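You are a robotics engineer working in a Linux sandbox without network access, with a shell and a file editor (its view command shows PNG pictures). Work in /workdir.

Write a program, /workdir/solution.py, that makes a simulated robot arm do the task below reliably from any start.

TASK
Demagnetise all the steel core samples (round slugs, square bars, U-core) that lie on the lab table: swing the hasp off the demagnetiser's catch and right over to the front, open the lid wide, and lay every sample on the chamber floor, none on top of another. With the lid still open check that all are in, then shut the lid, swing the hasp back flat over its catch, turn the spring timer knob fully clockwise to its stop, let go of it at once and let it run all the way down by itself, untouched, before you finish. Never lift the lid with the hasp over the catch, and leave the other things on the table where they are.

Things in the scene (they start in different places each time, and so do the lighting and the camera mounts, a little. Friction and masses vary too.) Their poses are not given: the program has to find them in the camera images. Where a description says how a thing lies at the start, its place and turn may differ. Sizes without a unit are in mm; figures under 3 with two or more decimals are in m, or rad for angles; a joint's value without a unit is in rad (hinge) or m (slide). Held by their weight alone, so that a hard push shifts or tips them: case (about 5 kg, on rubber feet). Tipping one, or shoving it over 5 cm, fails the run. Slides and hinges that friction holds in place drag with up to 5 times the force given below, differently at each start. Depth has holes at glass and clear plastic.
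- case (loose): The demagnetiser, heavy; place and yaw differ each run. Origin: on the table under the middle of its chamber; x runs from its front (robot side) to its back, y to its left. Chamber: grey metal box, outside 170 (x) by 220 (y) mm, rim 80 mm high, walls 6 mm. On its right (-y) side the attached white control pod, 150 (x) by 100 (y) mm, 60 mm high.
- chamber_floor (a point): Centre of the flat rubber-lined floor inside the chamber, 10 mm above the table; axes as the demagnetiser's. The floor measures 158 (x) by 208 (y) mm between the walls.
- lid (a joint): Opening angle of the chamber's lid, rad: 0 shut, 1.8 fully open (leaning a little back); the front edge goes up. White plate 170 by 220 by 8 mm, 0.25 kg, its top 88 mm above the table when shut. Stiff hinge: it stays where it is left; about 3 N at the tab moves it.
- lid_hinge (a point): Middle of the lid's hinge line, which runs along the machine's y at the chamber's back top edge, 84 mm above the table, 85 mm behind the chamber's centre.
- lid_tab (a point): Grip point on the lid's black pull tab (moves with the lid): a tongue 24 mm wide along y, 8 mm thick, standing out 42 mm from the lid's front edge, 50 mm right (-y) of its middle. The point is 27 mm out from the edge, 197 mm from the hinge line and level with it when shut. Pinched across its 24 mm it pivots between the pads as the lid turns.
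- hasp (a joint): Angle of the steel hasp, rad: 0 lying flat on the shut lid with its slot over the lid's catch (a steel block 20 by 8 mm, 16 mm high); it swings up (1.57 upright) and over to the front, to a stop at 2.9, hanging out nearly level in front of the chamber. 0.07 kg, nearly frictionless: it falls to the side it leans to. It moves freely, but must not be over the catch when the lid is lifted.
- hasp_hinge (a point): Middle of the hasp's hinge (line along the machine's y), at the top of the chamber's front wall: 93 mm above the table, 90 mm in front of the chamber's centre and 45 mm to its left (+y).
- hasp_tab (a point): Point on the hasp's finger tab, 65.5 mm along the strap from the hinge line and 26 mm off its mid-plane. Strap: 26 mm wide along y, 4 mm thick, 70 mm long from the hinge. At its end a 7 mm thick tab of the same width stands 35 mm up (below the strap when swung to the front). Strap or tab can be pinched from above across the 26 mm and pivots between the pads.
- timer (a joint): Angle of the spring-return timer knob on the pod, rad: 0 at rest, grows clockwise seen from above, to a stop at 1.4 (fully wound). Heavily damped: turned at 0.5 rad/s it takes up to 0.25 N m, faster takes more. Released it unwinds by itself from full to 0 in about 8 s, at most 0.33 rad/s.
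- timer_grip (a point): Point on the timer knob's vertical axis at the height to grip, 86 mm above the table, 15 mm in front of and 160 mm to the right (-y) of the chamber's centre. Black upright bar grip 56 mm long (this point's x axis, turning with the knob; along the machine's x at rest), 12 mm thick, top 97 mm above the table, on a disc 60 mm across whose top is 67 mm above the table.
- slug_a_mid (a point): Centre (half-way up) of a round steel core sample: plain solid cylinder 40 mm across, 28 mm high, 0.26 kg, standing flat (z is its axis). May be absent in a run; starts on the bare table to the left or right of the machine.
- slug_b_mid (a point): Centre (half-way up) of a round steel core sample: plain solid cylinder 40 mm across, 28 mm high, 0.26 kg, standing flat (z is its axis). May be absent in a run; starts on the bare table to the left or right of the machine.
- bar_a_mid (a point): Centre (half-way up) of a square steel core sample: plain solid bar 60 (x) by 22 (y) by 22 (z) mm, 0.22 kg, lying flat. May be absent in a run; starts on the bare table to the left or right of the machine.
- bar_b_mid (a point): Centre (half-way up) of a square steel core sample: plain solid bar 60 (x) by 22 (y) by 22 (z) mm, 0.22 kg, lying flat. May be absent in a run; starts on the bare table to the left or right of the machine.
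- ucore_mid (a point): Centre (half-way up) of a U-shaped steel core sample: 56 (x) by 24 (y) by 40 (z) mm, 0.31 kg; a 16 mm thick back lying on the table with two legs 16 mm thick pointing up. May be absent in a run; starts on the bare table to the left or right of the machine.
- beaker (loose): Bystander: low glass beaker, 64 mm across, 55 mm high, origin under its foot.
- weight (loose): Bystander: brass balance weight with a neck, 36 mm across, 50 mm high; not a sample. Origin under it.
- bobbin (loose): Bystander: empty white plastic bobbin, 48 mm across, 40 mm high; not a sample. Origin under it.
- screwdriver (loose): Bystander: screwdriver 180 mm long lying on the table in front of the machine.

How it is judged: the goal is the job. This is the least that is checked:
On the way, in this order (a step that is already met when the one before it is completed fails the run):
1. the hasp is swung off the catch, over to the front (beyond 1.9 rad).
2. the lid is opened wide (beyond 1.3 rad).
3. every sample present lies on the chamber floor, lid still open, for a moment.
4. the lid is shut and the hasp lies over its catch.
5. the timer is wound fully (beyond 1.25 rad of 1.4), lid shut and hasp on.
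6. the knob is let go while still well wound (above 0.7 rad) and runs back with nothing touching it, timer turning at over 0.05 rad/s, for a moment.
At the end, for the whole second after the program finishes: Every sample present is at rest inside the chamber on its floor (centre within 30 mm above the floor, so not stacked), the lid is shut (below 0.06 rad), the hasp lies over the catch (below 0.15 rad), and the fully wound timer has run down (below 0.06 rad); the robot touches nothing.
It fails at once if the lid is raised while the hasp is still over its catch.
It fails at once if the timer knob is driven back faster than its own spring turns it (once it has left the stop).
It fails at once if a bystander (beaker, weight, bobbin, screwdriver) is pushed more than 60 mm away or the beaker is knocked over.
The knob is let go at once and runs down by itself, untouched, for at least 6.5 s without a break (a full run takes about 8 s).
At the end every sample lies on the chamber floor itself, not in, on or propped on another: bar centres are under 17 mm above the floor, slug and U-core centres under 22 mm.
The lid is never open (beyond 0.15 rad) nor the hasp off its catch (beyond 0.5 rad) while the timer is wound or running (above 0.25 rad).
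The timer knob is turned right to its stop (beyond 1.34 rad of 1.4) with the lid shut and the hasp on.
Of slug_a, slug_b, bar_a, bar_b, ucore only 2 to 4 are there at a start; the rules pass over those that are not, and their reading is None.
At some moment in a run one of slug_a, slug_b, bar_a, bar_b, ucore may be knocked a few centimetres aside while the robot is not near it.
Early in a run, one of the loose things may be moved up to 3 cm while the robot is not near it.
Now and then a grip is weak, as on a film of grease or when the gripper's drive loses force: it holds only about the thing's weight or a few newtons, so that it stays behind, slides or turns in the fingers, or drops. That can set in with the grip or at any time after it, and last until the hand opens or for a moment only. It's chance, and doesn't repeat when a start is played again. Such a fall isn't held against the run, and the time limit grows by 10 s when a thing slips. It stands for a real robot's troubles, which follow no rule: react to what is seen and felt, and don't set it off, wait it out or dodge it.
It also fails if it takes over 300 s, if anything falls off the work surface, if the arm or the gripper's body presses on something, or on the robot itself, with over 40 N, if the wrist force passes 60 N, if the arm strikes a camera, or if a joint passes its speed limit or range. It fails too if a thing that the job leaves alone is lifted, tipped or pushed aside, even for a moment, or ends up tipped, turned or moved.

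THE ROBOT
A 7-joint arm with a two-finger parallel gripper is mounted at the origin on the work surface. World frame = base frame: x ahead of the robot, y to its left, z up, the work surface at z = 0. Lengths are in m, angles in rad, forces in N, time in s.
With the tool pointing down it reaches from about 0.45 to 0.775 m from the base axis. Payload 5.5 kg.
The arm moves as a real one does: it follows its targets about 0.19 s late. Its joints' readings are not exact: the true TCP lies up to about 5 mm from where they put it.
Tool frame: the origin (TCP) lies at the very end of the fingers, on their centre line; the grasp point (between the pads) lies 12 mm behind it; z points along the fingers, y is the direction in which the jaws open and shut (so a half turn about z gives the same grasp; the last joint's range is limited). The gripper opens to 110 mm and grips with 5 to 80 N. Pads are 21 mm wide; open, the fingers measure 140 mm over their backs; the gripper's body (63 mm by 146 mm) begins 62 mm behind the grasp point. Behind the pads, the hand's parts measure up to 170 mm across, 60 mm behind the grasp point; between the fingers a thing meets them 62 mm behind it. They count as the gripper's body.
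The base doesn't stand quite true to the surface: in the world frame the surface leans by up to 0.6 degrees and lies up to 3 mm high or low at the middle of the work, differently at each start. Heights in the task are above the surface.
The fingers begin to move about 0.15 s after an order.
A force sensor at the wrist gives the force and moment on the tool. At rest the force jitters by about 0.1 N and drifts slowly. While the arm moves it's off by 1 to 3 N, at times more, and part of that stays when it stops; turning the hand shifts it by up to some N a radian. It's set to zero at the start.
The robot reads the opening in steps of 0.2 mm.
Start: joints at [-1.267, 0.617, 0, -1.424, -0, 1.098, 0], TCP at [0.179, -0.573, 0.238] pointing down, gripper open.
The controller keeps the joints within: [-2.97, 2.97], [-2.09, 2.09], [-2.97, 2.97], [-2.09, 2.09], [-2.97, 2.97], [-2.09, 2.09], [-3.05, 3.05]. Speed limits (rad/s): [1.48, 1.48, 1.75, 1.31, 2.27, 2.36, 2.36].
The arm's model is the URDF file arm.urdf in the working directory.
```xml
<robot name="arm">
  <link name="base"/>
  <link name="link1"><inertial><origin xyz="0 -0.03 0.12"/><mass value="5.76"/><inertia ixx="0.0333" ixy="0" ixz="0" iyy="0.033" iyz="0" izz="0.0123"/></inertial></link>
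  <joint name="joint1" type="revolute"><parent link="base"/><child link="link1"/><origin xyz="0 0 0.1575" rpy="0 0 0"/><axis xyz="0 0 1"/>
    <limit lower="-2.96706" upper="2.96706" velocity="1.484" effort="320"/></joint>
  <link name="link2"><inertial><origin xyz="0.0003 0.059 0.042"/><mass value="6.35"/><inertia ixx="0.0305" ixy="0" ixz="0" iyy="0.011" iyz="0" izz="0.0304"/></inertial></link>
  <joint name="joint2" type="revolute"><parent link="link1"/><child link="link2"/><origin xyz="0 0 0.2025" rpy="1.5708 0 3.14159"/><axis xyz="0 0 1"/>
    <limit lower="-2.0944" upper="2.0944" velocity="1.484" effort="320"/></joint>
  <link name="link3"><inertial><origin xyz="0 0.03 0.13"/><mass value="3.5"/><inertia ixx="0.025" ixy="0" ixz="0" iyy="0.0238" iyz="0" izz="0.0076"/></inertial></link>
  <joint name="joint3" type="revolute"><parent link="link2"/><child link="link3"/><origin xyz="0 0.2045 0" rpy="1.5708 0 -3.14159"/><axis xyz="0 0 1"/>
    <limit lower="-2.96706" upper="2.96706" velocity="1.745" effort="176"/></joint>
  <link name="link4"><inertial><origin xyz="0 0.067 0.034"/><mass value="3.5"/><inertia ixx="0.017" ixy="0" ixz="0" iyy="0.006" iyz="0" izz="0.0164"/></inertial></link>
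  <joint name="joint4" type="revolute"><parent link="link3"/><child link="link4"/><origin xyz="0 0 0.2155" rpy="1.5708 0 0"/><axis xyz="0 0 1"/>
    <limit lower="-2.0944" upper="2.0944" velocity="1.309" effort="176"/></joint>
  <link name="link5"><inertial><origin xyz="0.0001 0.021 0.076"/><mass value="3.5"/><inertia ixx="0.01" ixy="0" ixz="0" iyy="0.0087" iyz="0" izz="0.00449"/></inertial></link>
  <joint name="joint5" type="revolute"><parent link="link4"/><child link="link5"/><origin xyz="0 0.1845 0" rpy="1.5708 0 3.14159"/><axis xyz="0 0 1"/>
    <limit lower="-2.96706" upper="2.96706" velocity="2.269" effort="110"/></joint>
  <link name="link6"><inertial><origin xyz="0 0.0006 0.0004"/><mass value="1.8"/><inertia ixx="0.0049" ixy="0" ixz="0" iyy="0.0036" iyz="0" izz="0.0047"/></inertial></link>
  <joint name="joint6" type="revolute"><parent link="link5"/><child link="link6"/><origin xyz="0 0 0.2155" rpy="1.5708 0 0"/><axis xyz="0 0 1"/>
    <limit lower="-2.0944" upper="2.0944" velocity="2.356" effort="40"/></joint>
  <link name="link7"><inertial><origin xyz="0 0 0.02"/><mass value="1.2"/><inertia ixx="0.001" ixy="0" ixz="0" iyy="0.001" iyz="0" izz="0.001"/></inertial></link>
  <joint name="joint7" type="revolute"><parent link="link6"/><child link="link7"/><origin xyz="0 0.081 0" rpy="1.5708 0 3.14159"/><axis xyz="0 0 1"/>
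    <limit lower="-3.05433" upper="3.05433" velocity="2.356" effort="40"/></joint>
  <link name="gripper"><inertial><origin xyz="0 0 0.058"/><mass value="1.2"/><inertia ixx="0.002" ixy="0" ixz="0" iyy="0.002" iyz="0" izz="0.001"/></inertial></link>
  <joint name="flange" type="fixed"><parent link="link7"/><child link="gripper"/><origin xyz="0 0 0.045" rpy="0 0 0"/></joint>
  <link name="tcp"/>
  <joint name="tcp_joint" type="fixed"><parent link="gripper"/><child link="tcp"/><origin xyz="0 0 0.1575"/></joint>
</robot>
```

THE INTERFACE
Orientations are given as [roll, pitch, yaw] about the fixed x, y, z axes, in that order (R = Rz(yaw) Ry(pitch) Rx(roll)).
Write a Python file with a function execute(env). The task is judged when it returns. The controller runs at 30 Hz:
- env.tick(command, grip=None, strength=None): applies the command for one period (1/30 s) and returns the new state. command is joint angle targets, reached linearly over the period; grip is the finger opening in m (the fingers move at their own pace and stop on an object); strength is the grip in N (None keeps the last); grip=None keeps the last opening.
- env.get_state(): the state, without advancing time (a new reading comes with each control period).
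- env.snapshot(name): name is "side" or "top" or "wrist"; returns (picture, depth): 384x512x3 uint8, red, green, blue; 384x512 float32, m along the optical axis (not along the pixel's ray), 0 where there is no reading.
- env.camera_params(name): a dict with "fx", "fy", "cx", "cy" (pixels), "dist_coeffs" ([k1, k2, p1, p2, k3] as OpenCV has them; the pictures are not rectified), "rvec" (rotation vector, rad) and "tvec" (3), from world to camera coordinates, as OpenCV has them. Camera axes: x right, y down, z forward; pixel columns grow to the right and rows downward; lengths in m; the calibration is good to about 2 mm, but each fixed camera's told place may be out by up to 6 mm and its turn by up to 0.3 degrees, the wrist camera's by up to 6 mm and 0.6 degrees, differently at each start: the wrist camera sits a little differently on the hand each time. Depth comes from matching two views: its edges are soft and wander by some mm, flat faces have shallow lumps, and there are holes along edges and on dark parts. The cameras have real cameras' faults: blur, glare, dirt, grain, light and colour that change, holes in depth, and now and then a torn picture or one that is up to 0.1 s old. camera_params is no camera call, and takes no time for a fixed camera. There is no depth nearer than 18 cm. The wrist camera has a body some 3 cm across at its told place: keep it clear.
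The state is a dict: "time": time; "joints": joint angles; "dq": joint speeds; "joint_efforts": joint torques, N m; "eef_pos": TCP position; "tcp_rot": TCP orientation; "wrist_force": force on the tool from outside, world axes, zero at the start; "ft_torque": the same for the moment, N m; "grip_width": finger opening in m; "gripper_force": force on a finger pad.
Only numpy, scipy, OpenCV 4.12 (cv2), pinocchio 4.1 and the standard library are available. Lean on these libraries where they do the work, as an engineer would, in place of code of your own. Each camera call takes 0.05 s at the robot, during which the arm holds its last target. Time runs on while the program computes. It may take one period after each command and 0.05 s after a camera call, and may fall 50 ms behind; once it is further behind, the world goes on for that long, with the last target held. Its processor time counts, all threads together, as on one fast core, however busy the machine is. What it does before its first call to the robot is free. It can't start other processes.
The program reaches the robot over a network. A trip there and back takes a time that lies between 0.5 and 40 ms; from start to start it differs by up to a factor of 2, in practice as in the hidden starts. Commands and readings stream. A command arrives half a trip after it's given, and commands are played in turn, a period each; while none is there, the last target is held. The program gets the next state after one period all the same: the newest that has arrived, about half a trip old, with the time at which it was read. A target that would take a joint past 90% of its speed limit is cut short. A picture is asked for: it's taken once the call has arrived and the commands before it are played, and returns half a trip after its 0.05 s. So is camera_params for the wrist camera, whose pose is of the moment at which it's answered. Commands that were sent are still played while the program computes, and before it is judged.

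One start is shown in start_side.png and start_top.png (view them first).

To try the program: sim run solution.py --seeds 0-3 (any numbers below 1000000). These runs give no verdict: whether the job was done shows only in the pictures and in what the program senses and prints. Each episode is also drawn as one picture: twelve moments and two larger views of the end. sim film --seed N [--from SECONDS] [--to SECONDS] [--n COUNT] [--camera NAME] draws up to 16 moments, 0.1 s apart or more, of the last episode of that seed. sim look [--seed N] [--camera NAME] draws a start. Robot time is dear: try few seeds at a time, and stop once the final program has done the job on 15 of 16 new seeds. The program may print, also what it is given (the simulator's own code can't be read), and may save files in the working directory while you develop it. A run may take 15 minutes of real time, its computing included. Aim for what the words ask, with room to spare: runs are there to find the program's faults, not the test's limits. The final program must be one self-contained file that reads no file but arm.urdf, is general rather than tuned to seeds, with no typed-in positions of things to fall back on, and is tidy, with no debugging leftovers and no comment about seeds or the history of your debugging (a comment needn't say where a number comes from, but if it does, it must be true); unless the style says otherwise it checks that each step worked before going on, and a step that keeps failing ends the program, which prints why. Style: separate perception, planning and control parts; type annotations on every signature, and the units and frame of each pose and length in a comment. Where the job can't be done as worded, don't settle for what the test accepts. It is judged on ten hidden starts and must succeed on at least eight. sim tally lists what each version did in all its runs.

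View /workdir/start_side.png

View /workdir/start_top.png

```bash
cd /workdir; ls -la; sim --help; sim run --help; sim look --help; sim film --help; nproc; python3 --version; python3 -c "import matplotlib; print(matplotlib.__version__)"
```

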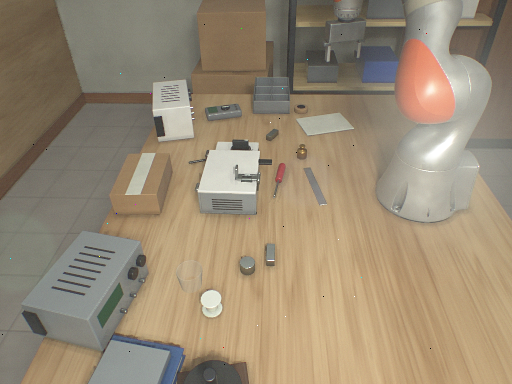

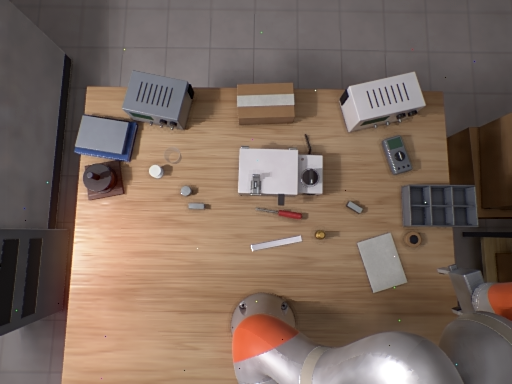

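```text
total 500
drwxr-xr-x  3 agent agent   4096 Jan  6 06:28 .
drwxr-xr-x 23 root  root    4096 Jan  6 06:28 ..
-rw-r--r--  1 agent agent   3287 Jan  1  1970 arm.urdf
drwxr-xr-x  2 agent agent   4096 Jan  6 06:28 pics
-rw-r--r--  1 agent agent 288684 Jan  1  1970 start_side.png
-rw-r--r--  1 agent agent 203505 Jan  1  1970 start_top.png
usage: sim [-h] {run,look,film,tally} ...

positional arguments:
  {run,look,film,tally}

options:
  -h, --help            show this help message and exit
usage: sim run [-h] [--seeds SEEDS] [--film] program

positional arguments:
  program

options:
  -h, --help     show this help message and exit
  --seeds SEEDS
  --film
usage: sim look [-h] [--seed SEED] [--camera CAMERA]

options:
  -h, --help       show this help message and exit
  --seed SEED
  --camera CAMERA
usage: sim film [-h] [--seed SEED] [--from START] [--to STOP] [--n N]
                [--camera CAMERA]

options:
  -h, --help       show this help message and exit
  --seed SEED
  --from START
  --to STOP
  --n N
  --camera CAMERA
4
Python 3.13.15
Traceback (most recent call last):
  File "<string>", line 1, in <module>
    import matplotlib; print(matplotlib.__version__)
    ^^^^^^^^^^^^^^^^^
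ModuleNotFoundError: No module named 'matplotlib'
```

```bash
cd /workdir; cat arm.urdf | head -5; ls pics; for s in 1 2 3 4 5 6; do sim look --seed $s --camera top; done; sim look --seed 1 --camera wrist; sim look --seed 1; ls pics
```

```text
<robot name="arm">
  <link name="base"/>
  <link name="link1"><inertial><origin xyz="0 -0.03 0.12"/><mass value="5.76"/><inertia ixx="0.0333" ixy="0" ixz="0" iyy="0.033" iyz="0" izz="0.0123"/></inertial></link>
  <joint name="joint1" type="revolute"><parent link="base"/><child link="link1"/><origin xyz="0 0 0.1575" rpy="0 0 0"/><axis xyz="0 0 1"/>
    <limit lower="-2.96706" upper="2.96706" velocity="1.484" effort="320"/></joint>
picture: /workdir/pics/look_1.png
picture: /workdir/pics/look_2.png
picture: /workdir/pics/look_3.png
picture: /workdir/pics/look_4.png
picture: /workdir/pics/look_5.png
picture: /workdir/pics/look_6.png
picture: /workdir/pics/look_7.png
picture: /workdir/pics/look_8.png
look_1.png
look_2.png
look_3.png
look_4.png
look_5.png
look_6.png
look_7.png
look_8.png
```

```bash
cd /workdir; python3 -c "
import cv2,numpy as np
ims=[cv2.imread(f'pics/look_{i}.png') for i in range(1,9)]
print([i.shape for i in ims])
c=[cv2.resize(i[60:300,60:480],None,fx=2,fy=2,interpolation=cv2.INTER_CUBIC) for i in ims[:6]]
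cv2.imwrite('m.png',np.vstack([np.hstack(c[i:i+2]) for i in (0,2,4)]))
"
```

View /workdir/m.png

View /workdir/pics/look_7.png

```text
[(384, 512, 3), (384, 512, 3), (384, 512, 3), (384, 512, 3), (384, 512, 3), (384, 512, 3), (384, 512, 3), (384, 512, 3)]
```

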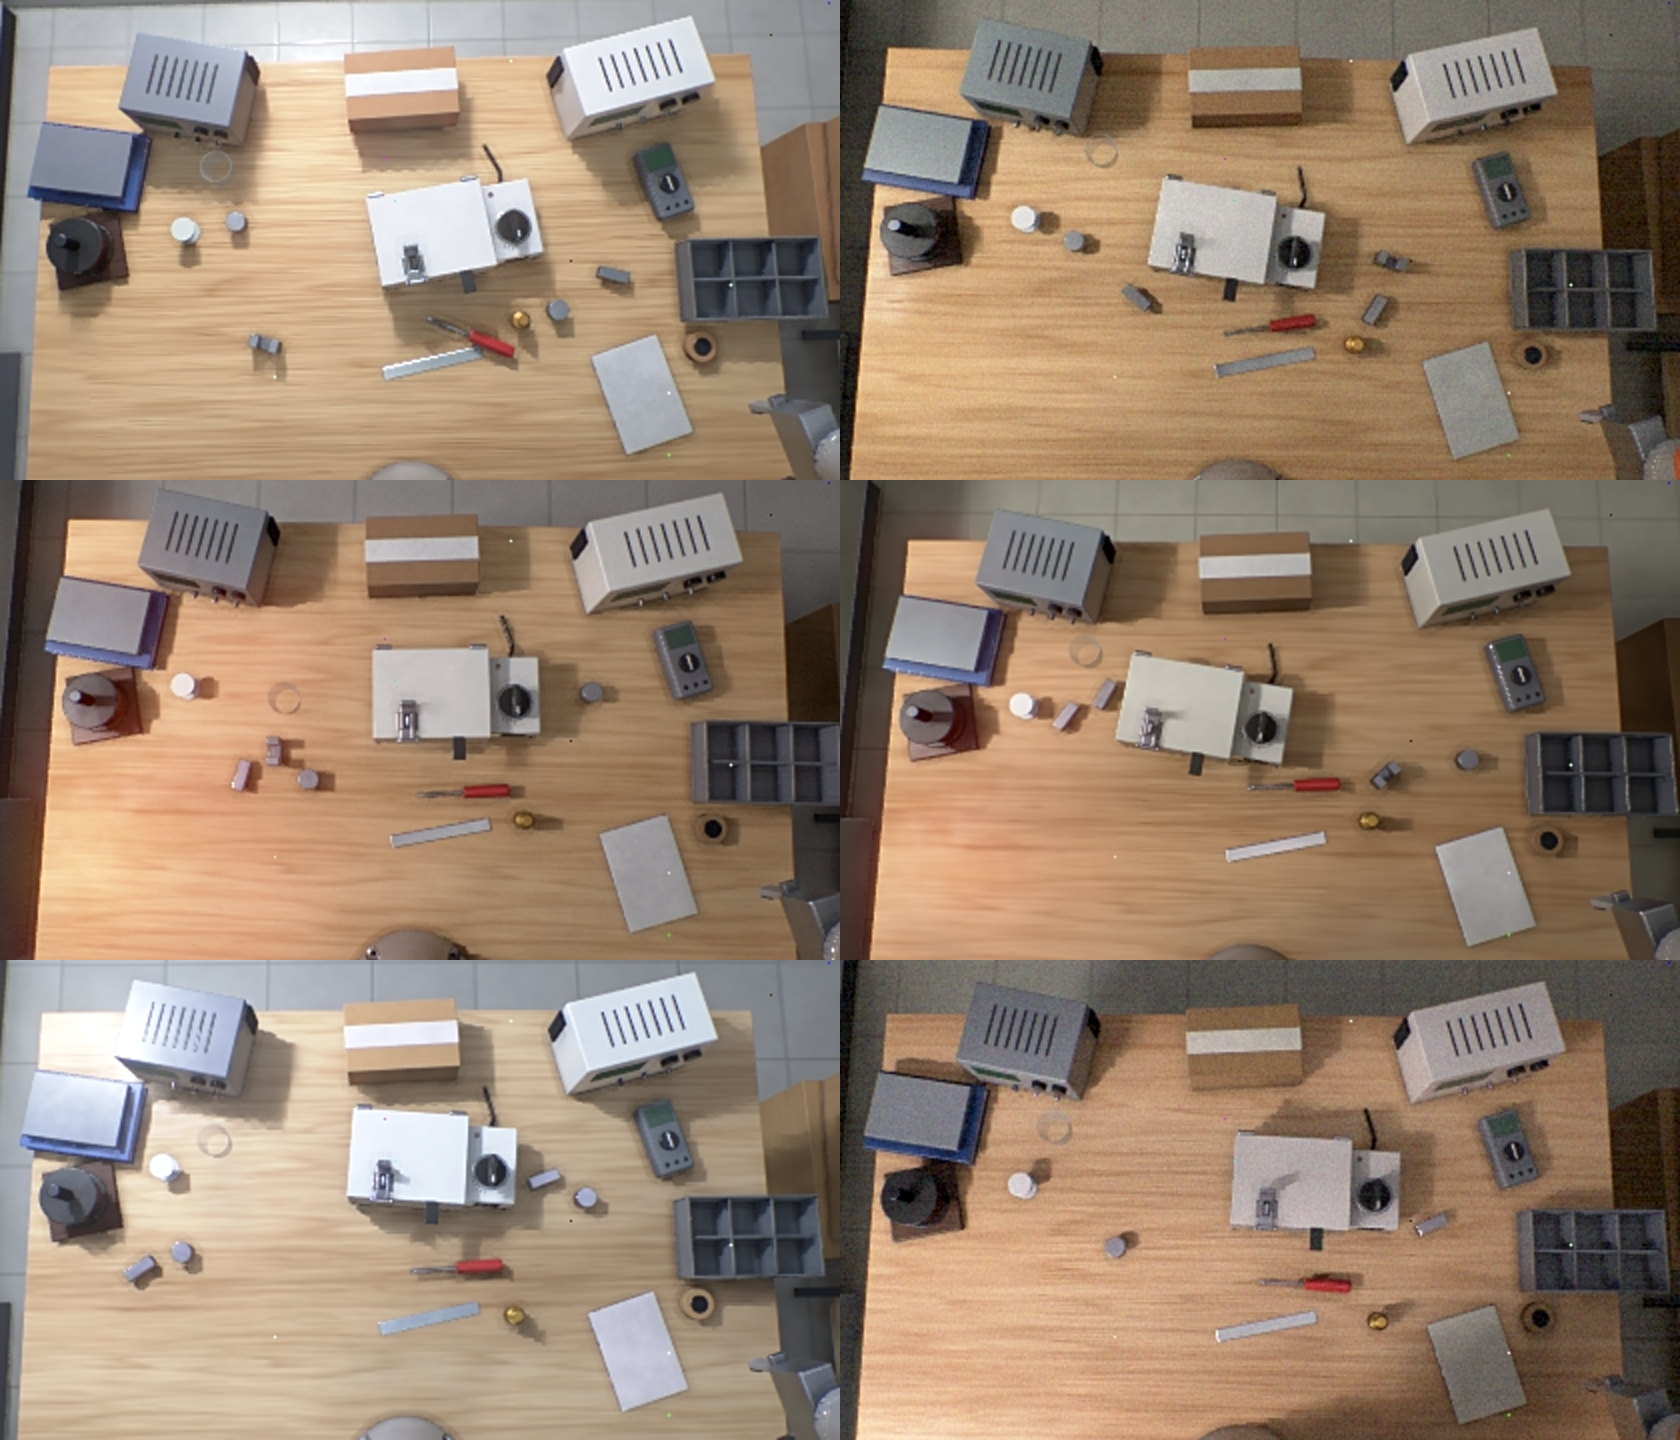

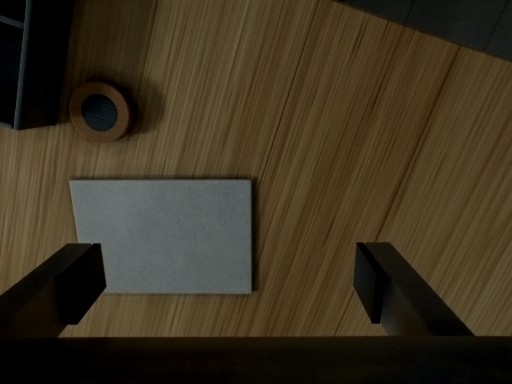

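```bash
mkdir -p /workdir/dev/data; cd /workdir; cat > dev/probe.py <<'EOF'
import numpy as np, pinocchio as pin, pickle, time, os
from scipy.spatial.transform import Rotation as Rot
M=pin.buildModelFromUrdf('arm.urdf'); D=M.createData(); F=M.getFrameId('tcp')
def fk(q):
    pin.framesForwardKinematics(M,D,q); return D.oMf[F].copy()
def ik(p,R,q):
    q=q.copy()
    for i in range(100):
        T=fk(q); e=np.r_[p-T.translation,pin.log3(R@T.rotation.T)]
        if np.linalg.norm(e)<1e-6: break
        J=pin.computeFrameJacobian(M,D,q,F,pin.LOCAL_WORLD_ALIGNED); J[:,2]=0
        d=J.T@np.linalg.solve(J@J.T+1e-5*np.eye(6),e); q+=d*min(1,.3/np.abs(d).max())
    return q
def down(y): return Rot.from_euler('xyz',[0,np.pi,y]).as_matrix()
def execute(env):
    out=[]
    def snap(n,tag):
        im,d=env.snapshot(n); c=env.camera_params(n); s=env.get_state()
        out.append(dict(tag=tag,name=n,im=im,d=d,c=c,s=s))
    s=env.get_state(); print(s); q=np.array(s['joints']); print(fk(q))
    for k in range(3):
        for n in ('top','side','wrist'): snap(n,'start')
    for o in out[:3]: print(o['name'],o['c'])
    def go(p,y):
        nonlocal q
        q1=ik(np.array(p),down(y),q); print(p,q1.round(2))
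        n=int(30*max(.6,np.abs(q1-q).max()/.6))
        for i in range(1,n+1):
            u=i/n; env.tick(q+(q1-q)*(3*u*u-2*u**3))
        q=q1
        for i in range(15): s=env.tick(q)
        print(s['time'],s['eef_pos'],s['wrist_force'],np.array(s['joints'])-q)
        snap('wrist',str((p,y)));snap('wrist',str((p,y)))
    go([.45,-.33,.22],0); go([.52,-.05,.28],0); go([.52,-.05,.2],0); go([.55,0,.25],1.5);go([.55,0,.25],-1.5); go([.45,.33,.22],0)
    go([.5,.3,.12],0)
    for g in (0.08,0.04,0.0):
        for i in range(30):
            s=env.tick(q,g)
        print(s['grip_width'],s['gripper_force'])
        snap('wrist','g%s'%g)
    pickle.dump(out,open('dev/data/probe_%d.pkl'%len(os.listdir('dev/data')),'wb'))
EOF
time sim run dev/probe.py --seeds 4
```

```text
seed 4: ran (21.79 s, 0.07 s of it while the program computed)
  peaks (forces smoothed over 0.04 s; joint_speed as a share of its limit): {'wrist_N': 3.63, 'joint_speed': 0.59}
  printed:
    {'time': 0.0, 'joints': array([-1.26699320e+00,  6.17308324e-01,  8.79826324e-06, -1.42438473e+00,
            8.00207722e-06,  1.09829974e+00, -2.63111012e-05]), 'dq': array([-4.70392822e-04, -8.23738367e-04, -4.59781551e-04,  2.60502034e-04,
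            6.41211039e-04,  6.29078278e-04,  8.63039033e-05]), 'joint_efforts': array([ 3.74535018e-01, -6.02475819e+01, -3.87457335e-01,  2.46295442e+01,
           -6.25609100e-01,  3.77313364e-02, -4.76388547e-03]), 'eef_pos': array([ 0.17950702, -0.57255194,  0.2375107 ]), 'tcp_rot': array([3.14158047e+00, 1.59985878e-03, 1.87462929e+00]), 'wrist_force': array([0., 0., 0.]), 'ft_torque': array([ 0.00541625, -0.00389018,  0.00581643]), 'gripper_force': 0.0, 'grip_width': 0.11055599999999999}
      R =
      -0.299179    0.954197 0.000491361
       0.954196    0.299179 -0.00151981
     -0.0015972 1.41591e-05   -0.999999
      p =  0.179506 -0.572551  0.237509
    
    top {'fx': 313.44800000000004, 'fy': 313.03200000000004, 'cx': 255.484, 'cy': 190.44400000000002, 'dist_coeffs': array([-0.05131,  0.06301, -0.00028,  0.00131, -0.0217 ]), 'rvec': array([ 2.15966486, -2.13592803,  0.1258833 ]), 'tvec': array([0.03476886, 0.51061965, 1.19961734])}
    side {'fx': 391.672, 'fy': 391.672, 'cx': 253.02800000000002, 'cy': 173.652, 'dist_coeffs': array([0., 0., 0., 0., 0.]), 'rvec': array([-0.02429865,  2.7999484 , -1.4126283 ]), 'tvec': array([0.47834693, 0.08352498, 1.22397858])}
    wrist {'fx': 345.73866666666663, 'fy': 347.44533333333334, 'cx': 255.5, 'cy': 191.5, 'dist_coeffs': array([-0.04796,  0.06   ,  0.     ,  0.     ,  0.     ]), 'rvec': array([-0.46242278,  3.03809324,  0.41690253]), 'tvec': array([-0.00634645,  0.54282041,  0.54156098])}
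    [0.45, -0.33, 0.22] [-0.63  0.55  0.   -1.58 -0.    1.01 -0.63]
    2.175 [ 0.44988023 -0.33021655  0.22001004] [ 2.77269752 -0.79971776  0.06210116] [-4.29751665e-04  5.27404031e-05 -1.13528548e-05  1.11855071e-04
      3.29514302e-06  6.38369085e-05  4.93012228e-04]
    [0.52, -0.05, 0.28] [-0.1   0.41  0.   -1.64 -0.    1.1  -0.1 ]
    3.7083 [ 0.52002442 -0.05026582  0.27996023] [ 3.05232353 -0.64024985  0.07059747] [-4.88831149e-04  1.23183491e-04 -1.35069307e-06  6.42761499e-05
     -2.22850645e-05 -1.01359246e-04 -5.75058117e-04]
    [0.52, -0.05, 0.2] [-0.1   0.51  0.   -1.71 -0.    0.92 -0.1 ]
    4.975 [ 0.52000611 -0.05000891  0.20014487] [ 2.89634792 -0.86299821  0.00823462] [-1.59128144e-05 -1.84768028e-04  1.22131951e-05  1.47249360e-04
     -2.53471502e-05  3.58439419e-04  5.00342775e-06]
    [0.55, 0, 0.25] [-0.    0.5   0.   -1.58 -0.    1.06 -1.5 ]
    7.9667 [ 5.49995581e-01 -2.04361488e-05  2.49993488e-01] [ 4.58244896  2.03093332 -0.33871974] [-1.28415655e-05 -3.81009934e-06 -1.24636855e-05 -2.94735967e-05
     -2.59326578e-05 -2.83753019e-05  2.47142427e-04]
    [0.55, 0, 0.25] [-0.    0.5   0.   -1.58 -0.    1.06  1.5 ]
    13.6333 [5.49995583e-01 5.34853029e-06 2.50006154e-01] [-0.0674826   0.69717617  0.17889129] [ 3.10833449e-06 -1.34932926e-05  8.39294246e-06 -8.49676470e-06
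     -2.36052873e-06  1.09195861e-05 -1.08632419e-04]
    [0.45, 0.33, 0.22] [ 0.63  0.55  0.   -1.58 -0.    1.01  0.63]
    15.7333 [0.45008495 0.32990113 0.22002556] [ 2.86488854 -0.96491708  0.04939688] [-2.50872455e-04 -2.55272722e-05  2.24419865e-05  2.85578125e-05
     -8.87909902e-06  3.18232707e-05  3.77049655e-04]
    [0.5, 0.3, 0.12] [ 0.54  0.74  0.   -1.55 -0.    0.84  0.54]
    17.0 [0.49991525 0.30005485 0.12017474] [ 2.60525936 -0.92672711  0.01406008] [ 1.55645047e-04 -3.30154882e-04 -5.24875026e-06 -6.48046427e-05
      1.27490682e-05  3.16249643e-04  1.48531469e-04]
    0.079929 0.0
    0.040089 0.0
    0.000498 0.0
seed 4 drawn, picture: /workdir/pics/film_1_4.png
1 run

real	0m19.131s
user	0m0.016s
sys	0m0.012s
```

```bash
cd /workdir; cat > dev/v.py <<'EOF'
import pickle,cv2,numpy as np,sys
from scipy.spatial.transform import Rotation as Rot
np.set_printoptions(precision=4,suppress=True,linewidth=150)
def cloud(o):
    c=o['c'];K=np.array([[c['fx'],0,c['cx']],[0,c['fy'],c['cy']],[0,0,1]])
    uv=np.stack(np.meshgrid(np.arange(512),np.arange(384)),-1).astype(np.float32)
    n=cv2.undistortPoints(uv.reshape(-1,1,2),K,np.array(c['dist_coeffs'])).reshape(384,512,2)
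    P=np.dstack([n,np.ones((384,512))])*o['d'][...,None]
    R=cv2.Rodrigues(np.array(c['rvec']))[0]
    W=(P-c['tvec'])@R; W[o['d']==0]=np.nan
    return W
def hm(W,lo=-.01,hi=.13):
    z=W[...,2]; im=cv2.applyColorMap(np.clip((np.nan_to_num(z)-lo)/(hi-lo)*255,0,255).astype(np.uint8),cv2.COLORMAP_TURBO); im[np.isnan(z)]=0; return im
if __name__=='__main__':
    out=pickle.load(open('dev/data/probe_0.pkl','rb'))
    rows=[]
    for i,o in enumerate(out):
        c=o['c'];R=cv2.Rodrigues(np.array(c['rvec']))[0];C=-R.T@c['tvec']
        Rt=Rot.from_euler('xyz',o['s']['tcp_rot']).as_matrix()
        print(i,o['name'],o['tag'],C, Rt.T@(C-o['s']['eef_pos']), Rot.from_matrix(Rt.T@R.T).as_euler('xyz',degrees=True))
    for nm,idx in (('a',(0,1,9,11)),('b',(13,15,19,21)),('c',(17,23,24,25))):
        t=[np.hstack([out[i]['im'][...,::-1],hm(cloud(out[i]))]) for i in idx]
        cv2.imwrite(nm+'.png',np.vstack([np.hstack(t[:2]),np.hstack(t[2:])]))
EOF
python3 dev/v.py
```

View /workdir/a.png

View /workdir/b.png

View /workdir/c.png

View /workdir/pics/film_1_4.png

```text
0 top start [0.3501 0.0232 1.2562] [ 0.5158  0.341  -1.0195] [   7.443    -0.804  -163.2735]
1 side start [0.477  0.9403 0.7889] [ 1.3537  0.7364 -0.5535] [ 53.4526   0.7024 -73.249 ]
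2 wrist start [ 0.1926 -0.6403  0.3754] [-0.0688 -0.0077 -0.1377] [-15.7144  -0.0311 -89.8989]
3 top start [0.3501 0.0232 1.2562] [ 0.5158  0.341  -1.0195] [   7.4451   -0.8034 -163.2742]
4 side start [0.477  0.9403 0.7889] [ 1.3537  0.7364 -0.5535] [ 53.4509   0.703  -73.2495]
5 wrist start [ 0.1926 -0.6403  0.3754] [-0.0688 -0.0077 -0.1377] [-15.7135  -0.0318 -89.8986]
6 top start [0.3501 0.0232 1.2562] [ 0.5158  0.341  -1.0195] [   7.4448   -0.8042 -163.2717]
7 side start [0.477  0.9403 0.7889] [ 1.3537  0.7364 -0.5535] [ 53.4519   0.7026 -73.2478]
8 wrist start [ 0.1926 -0.6403  0.3754] [-0.0688 -0.0078 -0.1377] [-15.7157  -0.0312 -89.8959]
9 wrist ([0.45, -0.33, 0.22], 0) [ 0.5187 -0.3378  0.3578] [-0.0688 -0.0077 -0.1378] [-15.7133  -0.0308 -89.8997]
10 wrist ([0.45, -0.33, 0.22], 0) [ 0.5188 -0.3378  0.3578] [-0.0688 -0.0077 -0.1377] [-15.7144  -0.0306 -89.8997]
11 wrist ([0.52, -0.05, 0.28], 0) [ 0.5888 -0.0578  0.4177] [-0.0688 -0.0078 -0.1378] [-15.7124  -0.0291 -89.8972]
12 wrist ([0.52, -0.05, 0.28], 0) [ 0.5888 -0.0578  0.4177] [-0.0688 -0.0077 -0.1378] [-15.7142  -0.0313 -89.8978]
13 wrist ([0.52, -0.05, 0.2], 0) [ 0.5888 -0.0577  0.3378] [-0.0688 -0.0077 -0.1378] [-15.7125  -0.0314 -89.897 ]
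14 wrist ([0.52, -0.05, 0.2], 0) [ 0.5888 -0.0577  0.3378] [-0.0688 -0.0077 -0.1378] [-15.7134  -0.0329 -89.9001]
15 wrist ([0.55, 0, 0.25], 1.5) [0.5626 0.0681 0.3877] [-0.0688 -0.0077 -0.1378] [-15.7138  -0.0318 -89.8982]
16 wrist ([0.55, 0, 0.25], 1.5) [0.5626 0.0681 0.3878] [-0.0688 -0.0077 -0.1378] [-15.7138  -0.0322 -89.898 ]
17 wrist ([0.55, 0, 0.25], -1.5) [ 0.5472 -0.0692  0.3878] [-0.0688 -0.0077 -0.1378] [-15.713   -0.0326 -89.8991]
18 wrist ([0.55, 0, 0.25], -1.5) [ 0.5471 -0.0692  0.3878] [-0.0688 -0.0077 -0.1377] [-15.7143  -0.0298 -89.8982]
19 wrist ([0.45, 0.33, 0.22], 0) [0.5188 0.3222 0.3578] [-0.0688 -0.0077 -0.1378] [-15.7125  -0.0314 -89.8995]
20 wrist ([0.45, 0.33, 0.22], 0) [0.5188 0.3222 0.3578] [-0.0688 -0.0077 -0.1378] [-15.7133  -0.0325 -89.8997]
21 wrist ([0.5, 0.3, 0.12], 0) [0.5688 0.2923 0.2578] [-0.0688 -0.0078 -0.1377] [-15.7147  -0.0301 -89.8968]
22 wrist ([0.5, 0.3, 0.12], 0) [0.5688 0.2923 0.2578] [-0.0688 -0.0077 -0.1378] [-15.7131  -0.0313 -89.8972]
23 wrist g0.08 [0.5688 0.2923 0.2578] [-0.0688 -0.0077 -0.1377] [-15.7139  -0.0315 -89.8977]
24 wrist g0.04 [0.5688 0.2923 0.2578] [-0.0688 -0.0077 -0.1378] [-15.7134  -0.0312 -89.8999]
25 wrist g0.0 [0.5688 0.2923 0.2578] [-0.0688 -0.0077 -0.1378] [-15.7132  -0.0316 -89.897 ]
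```

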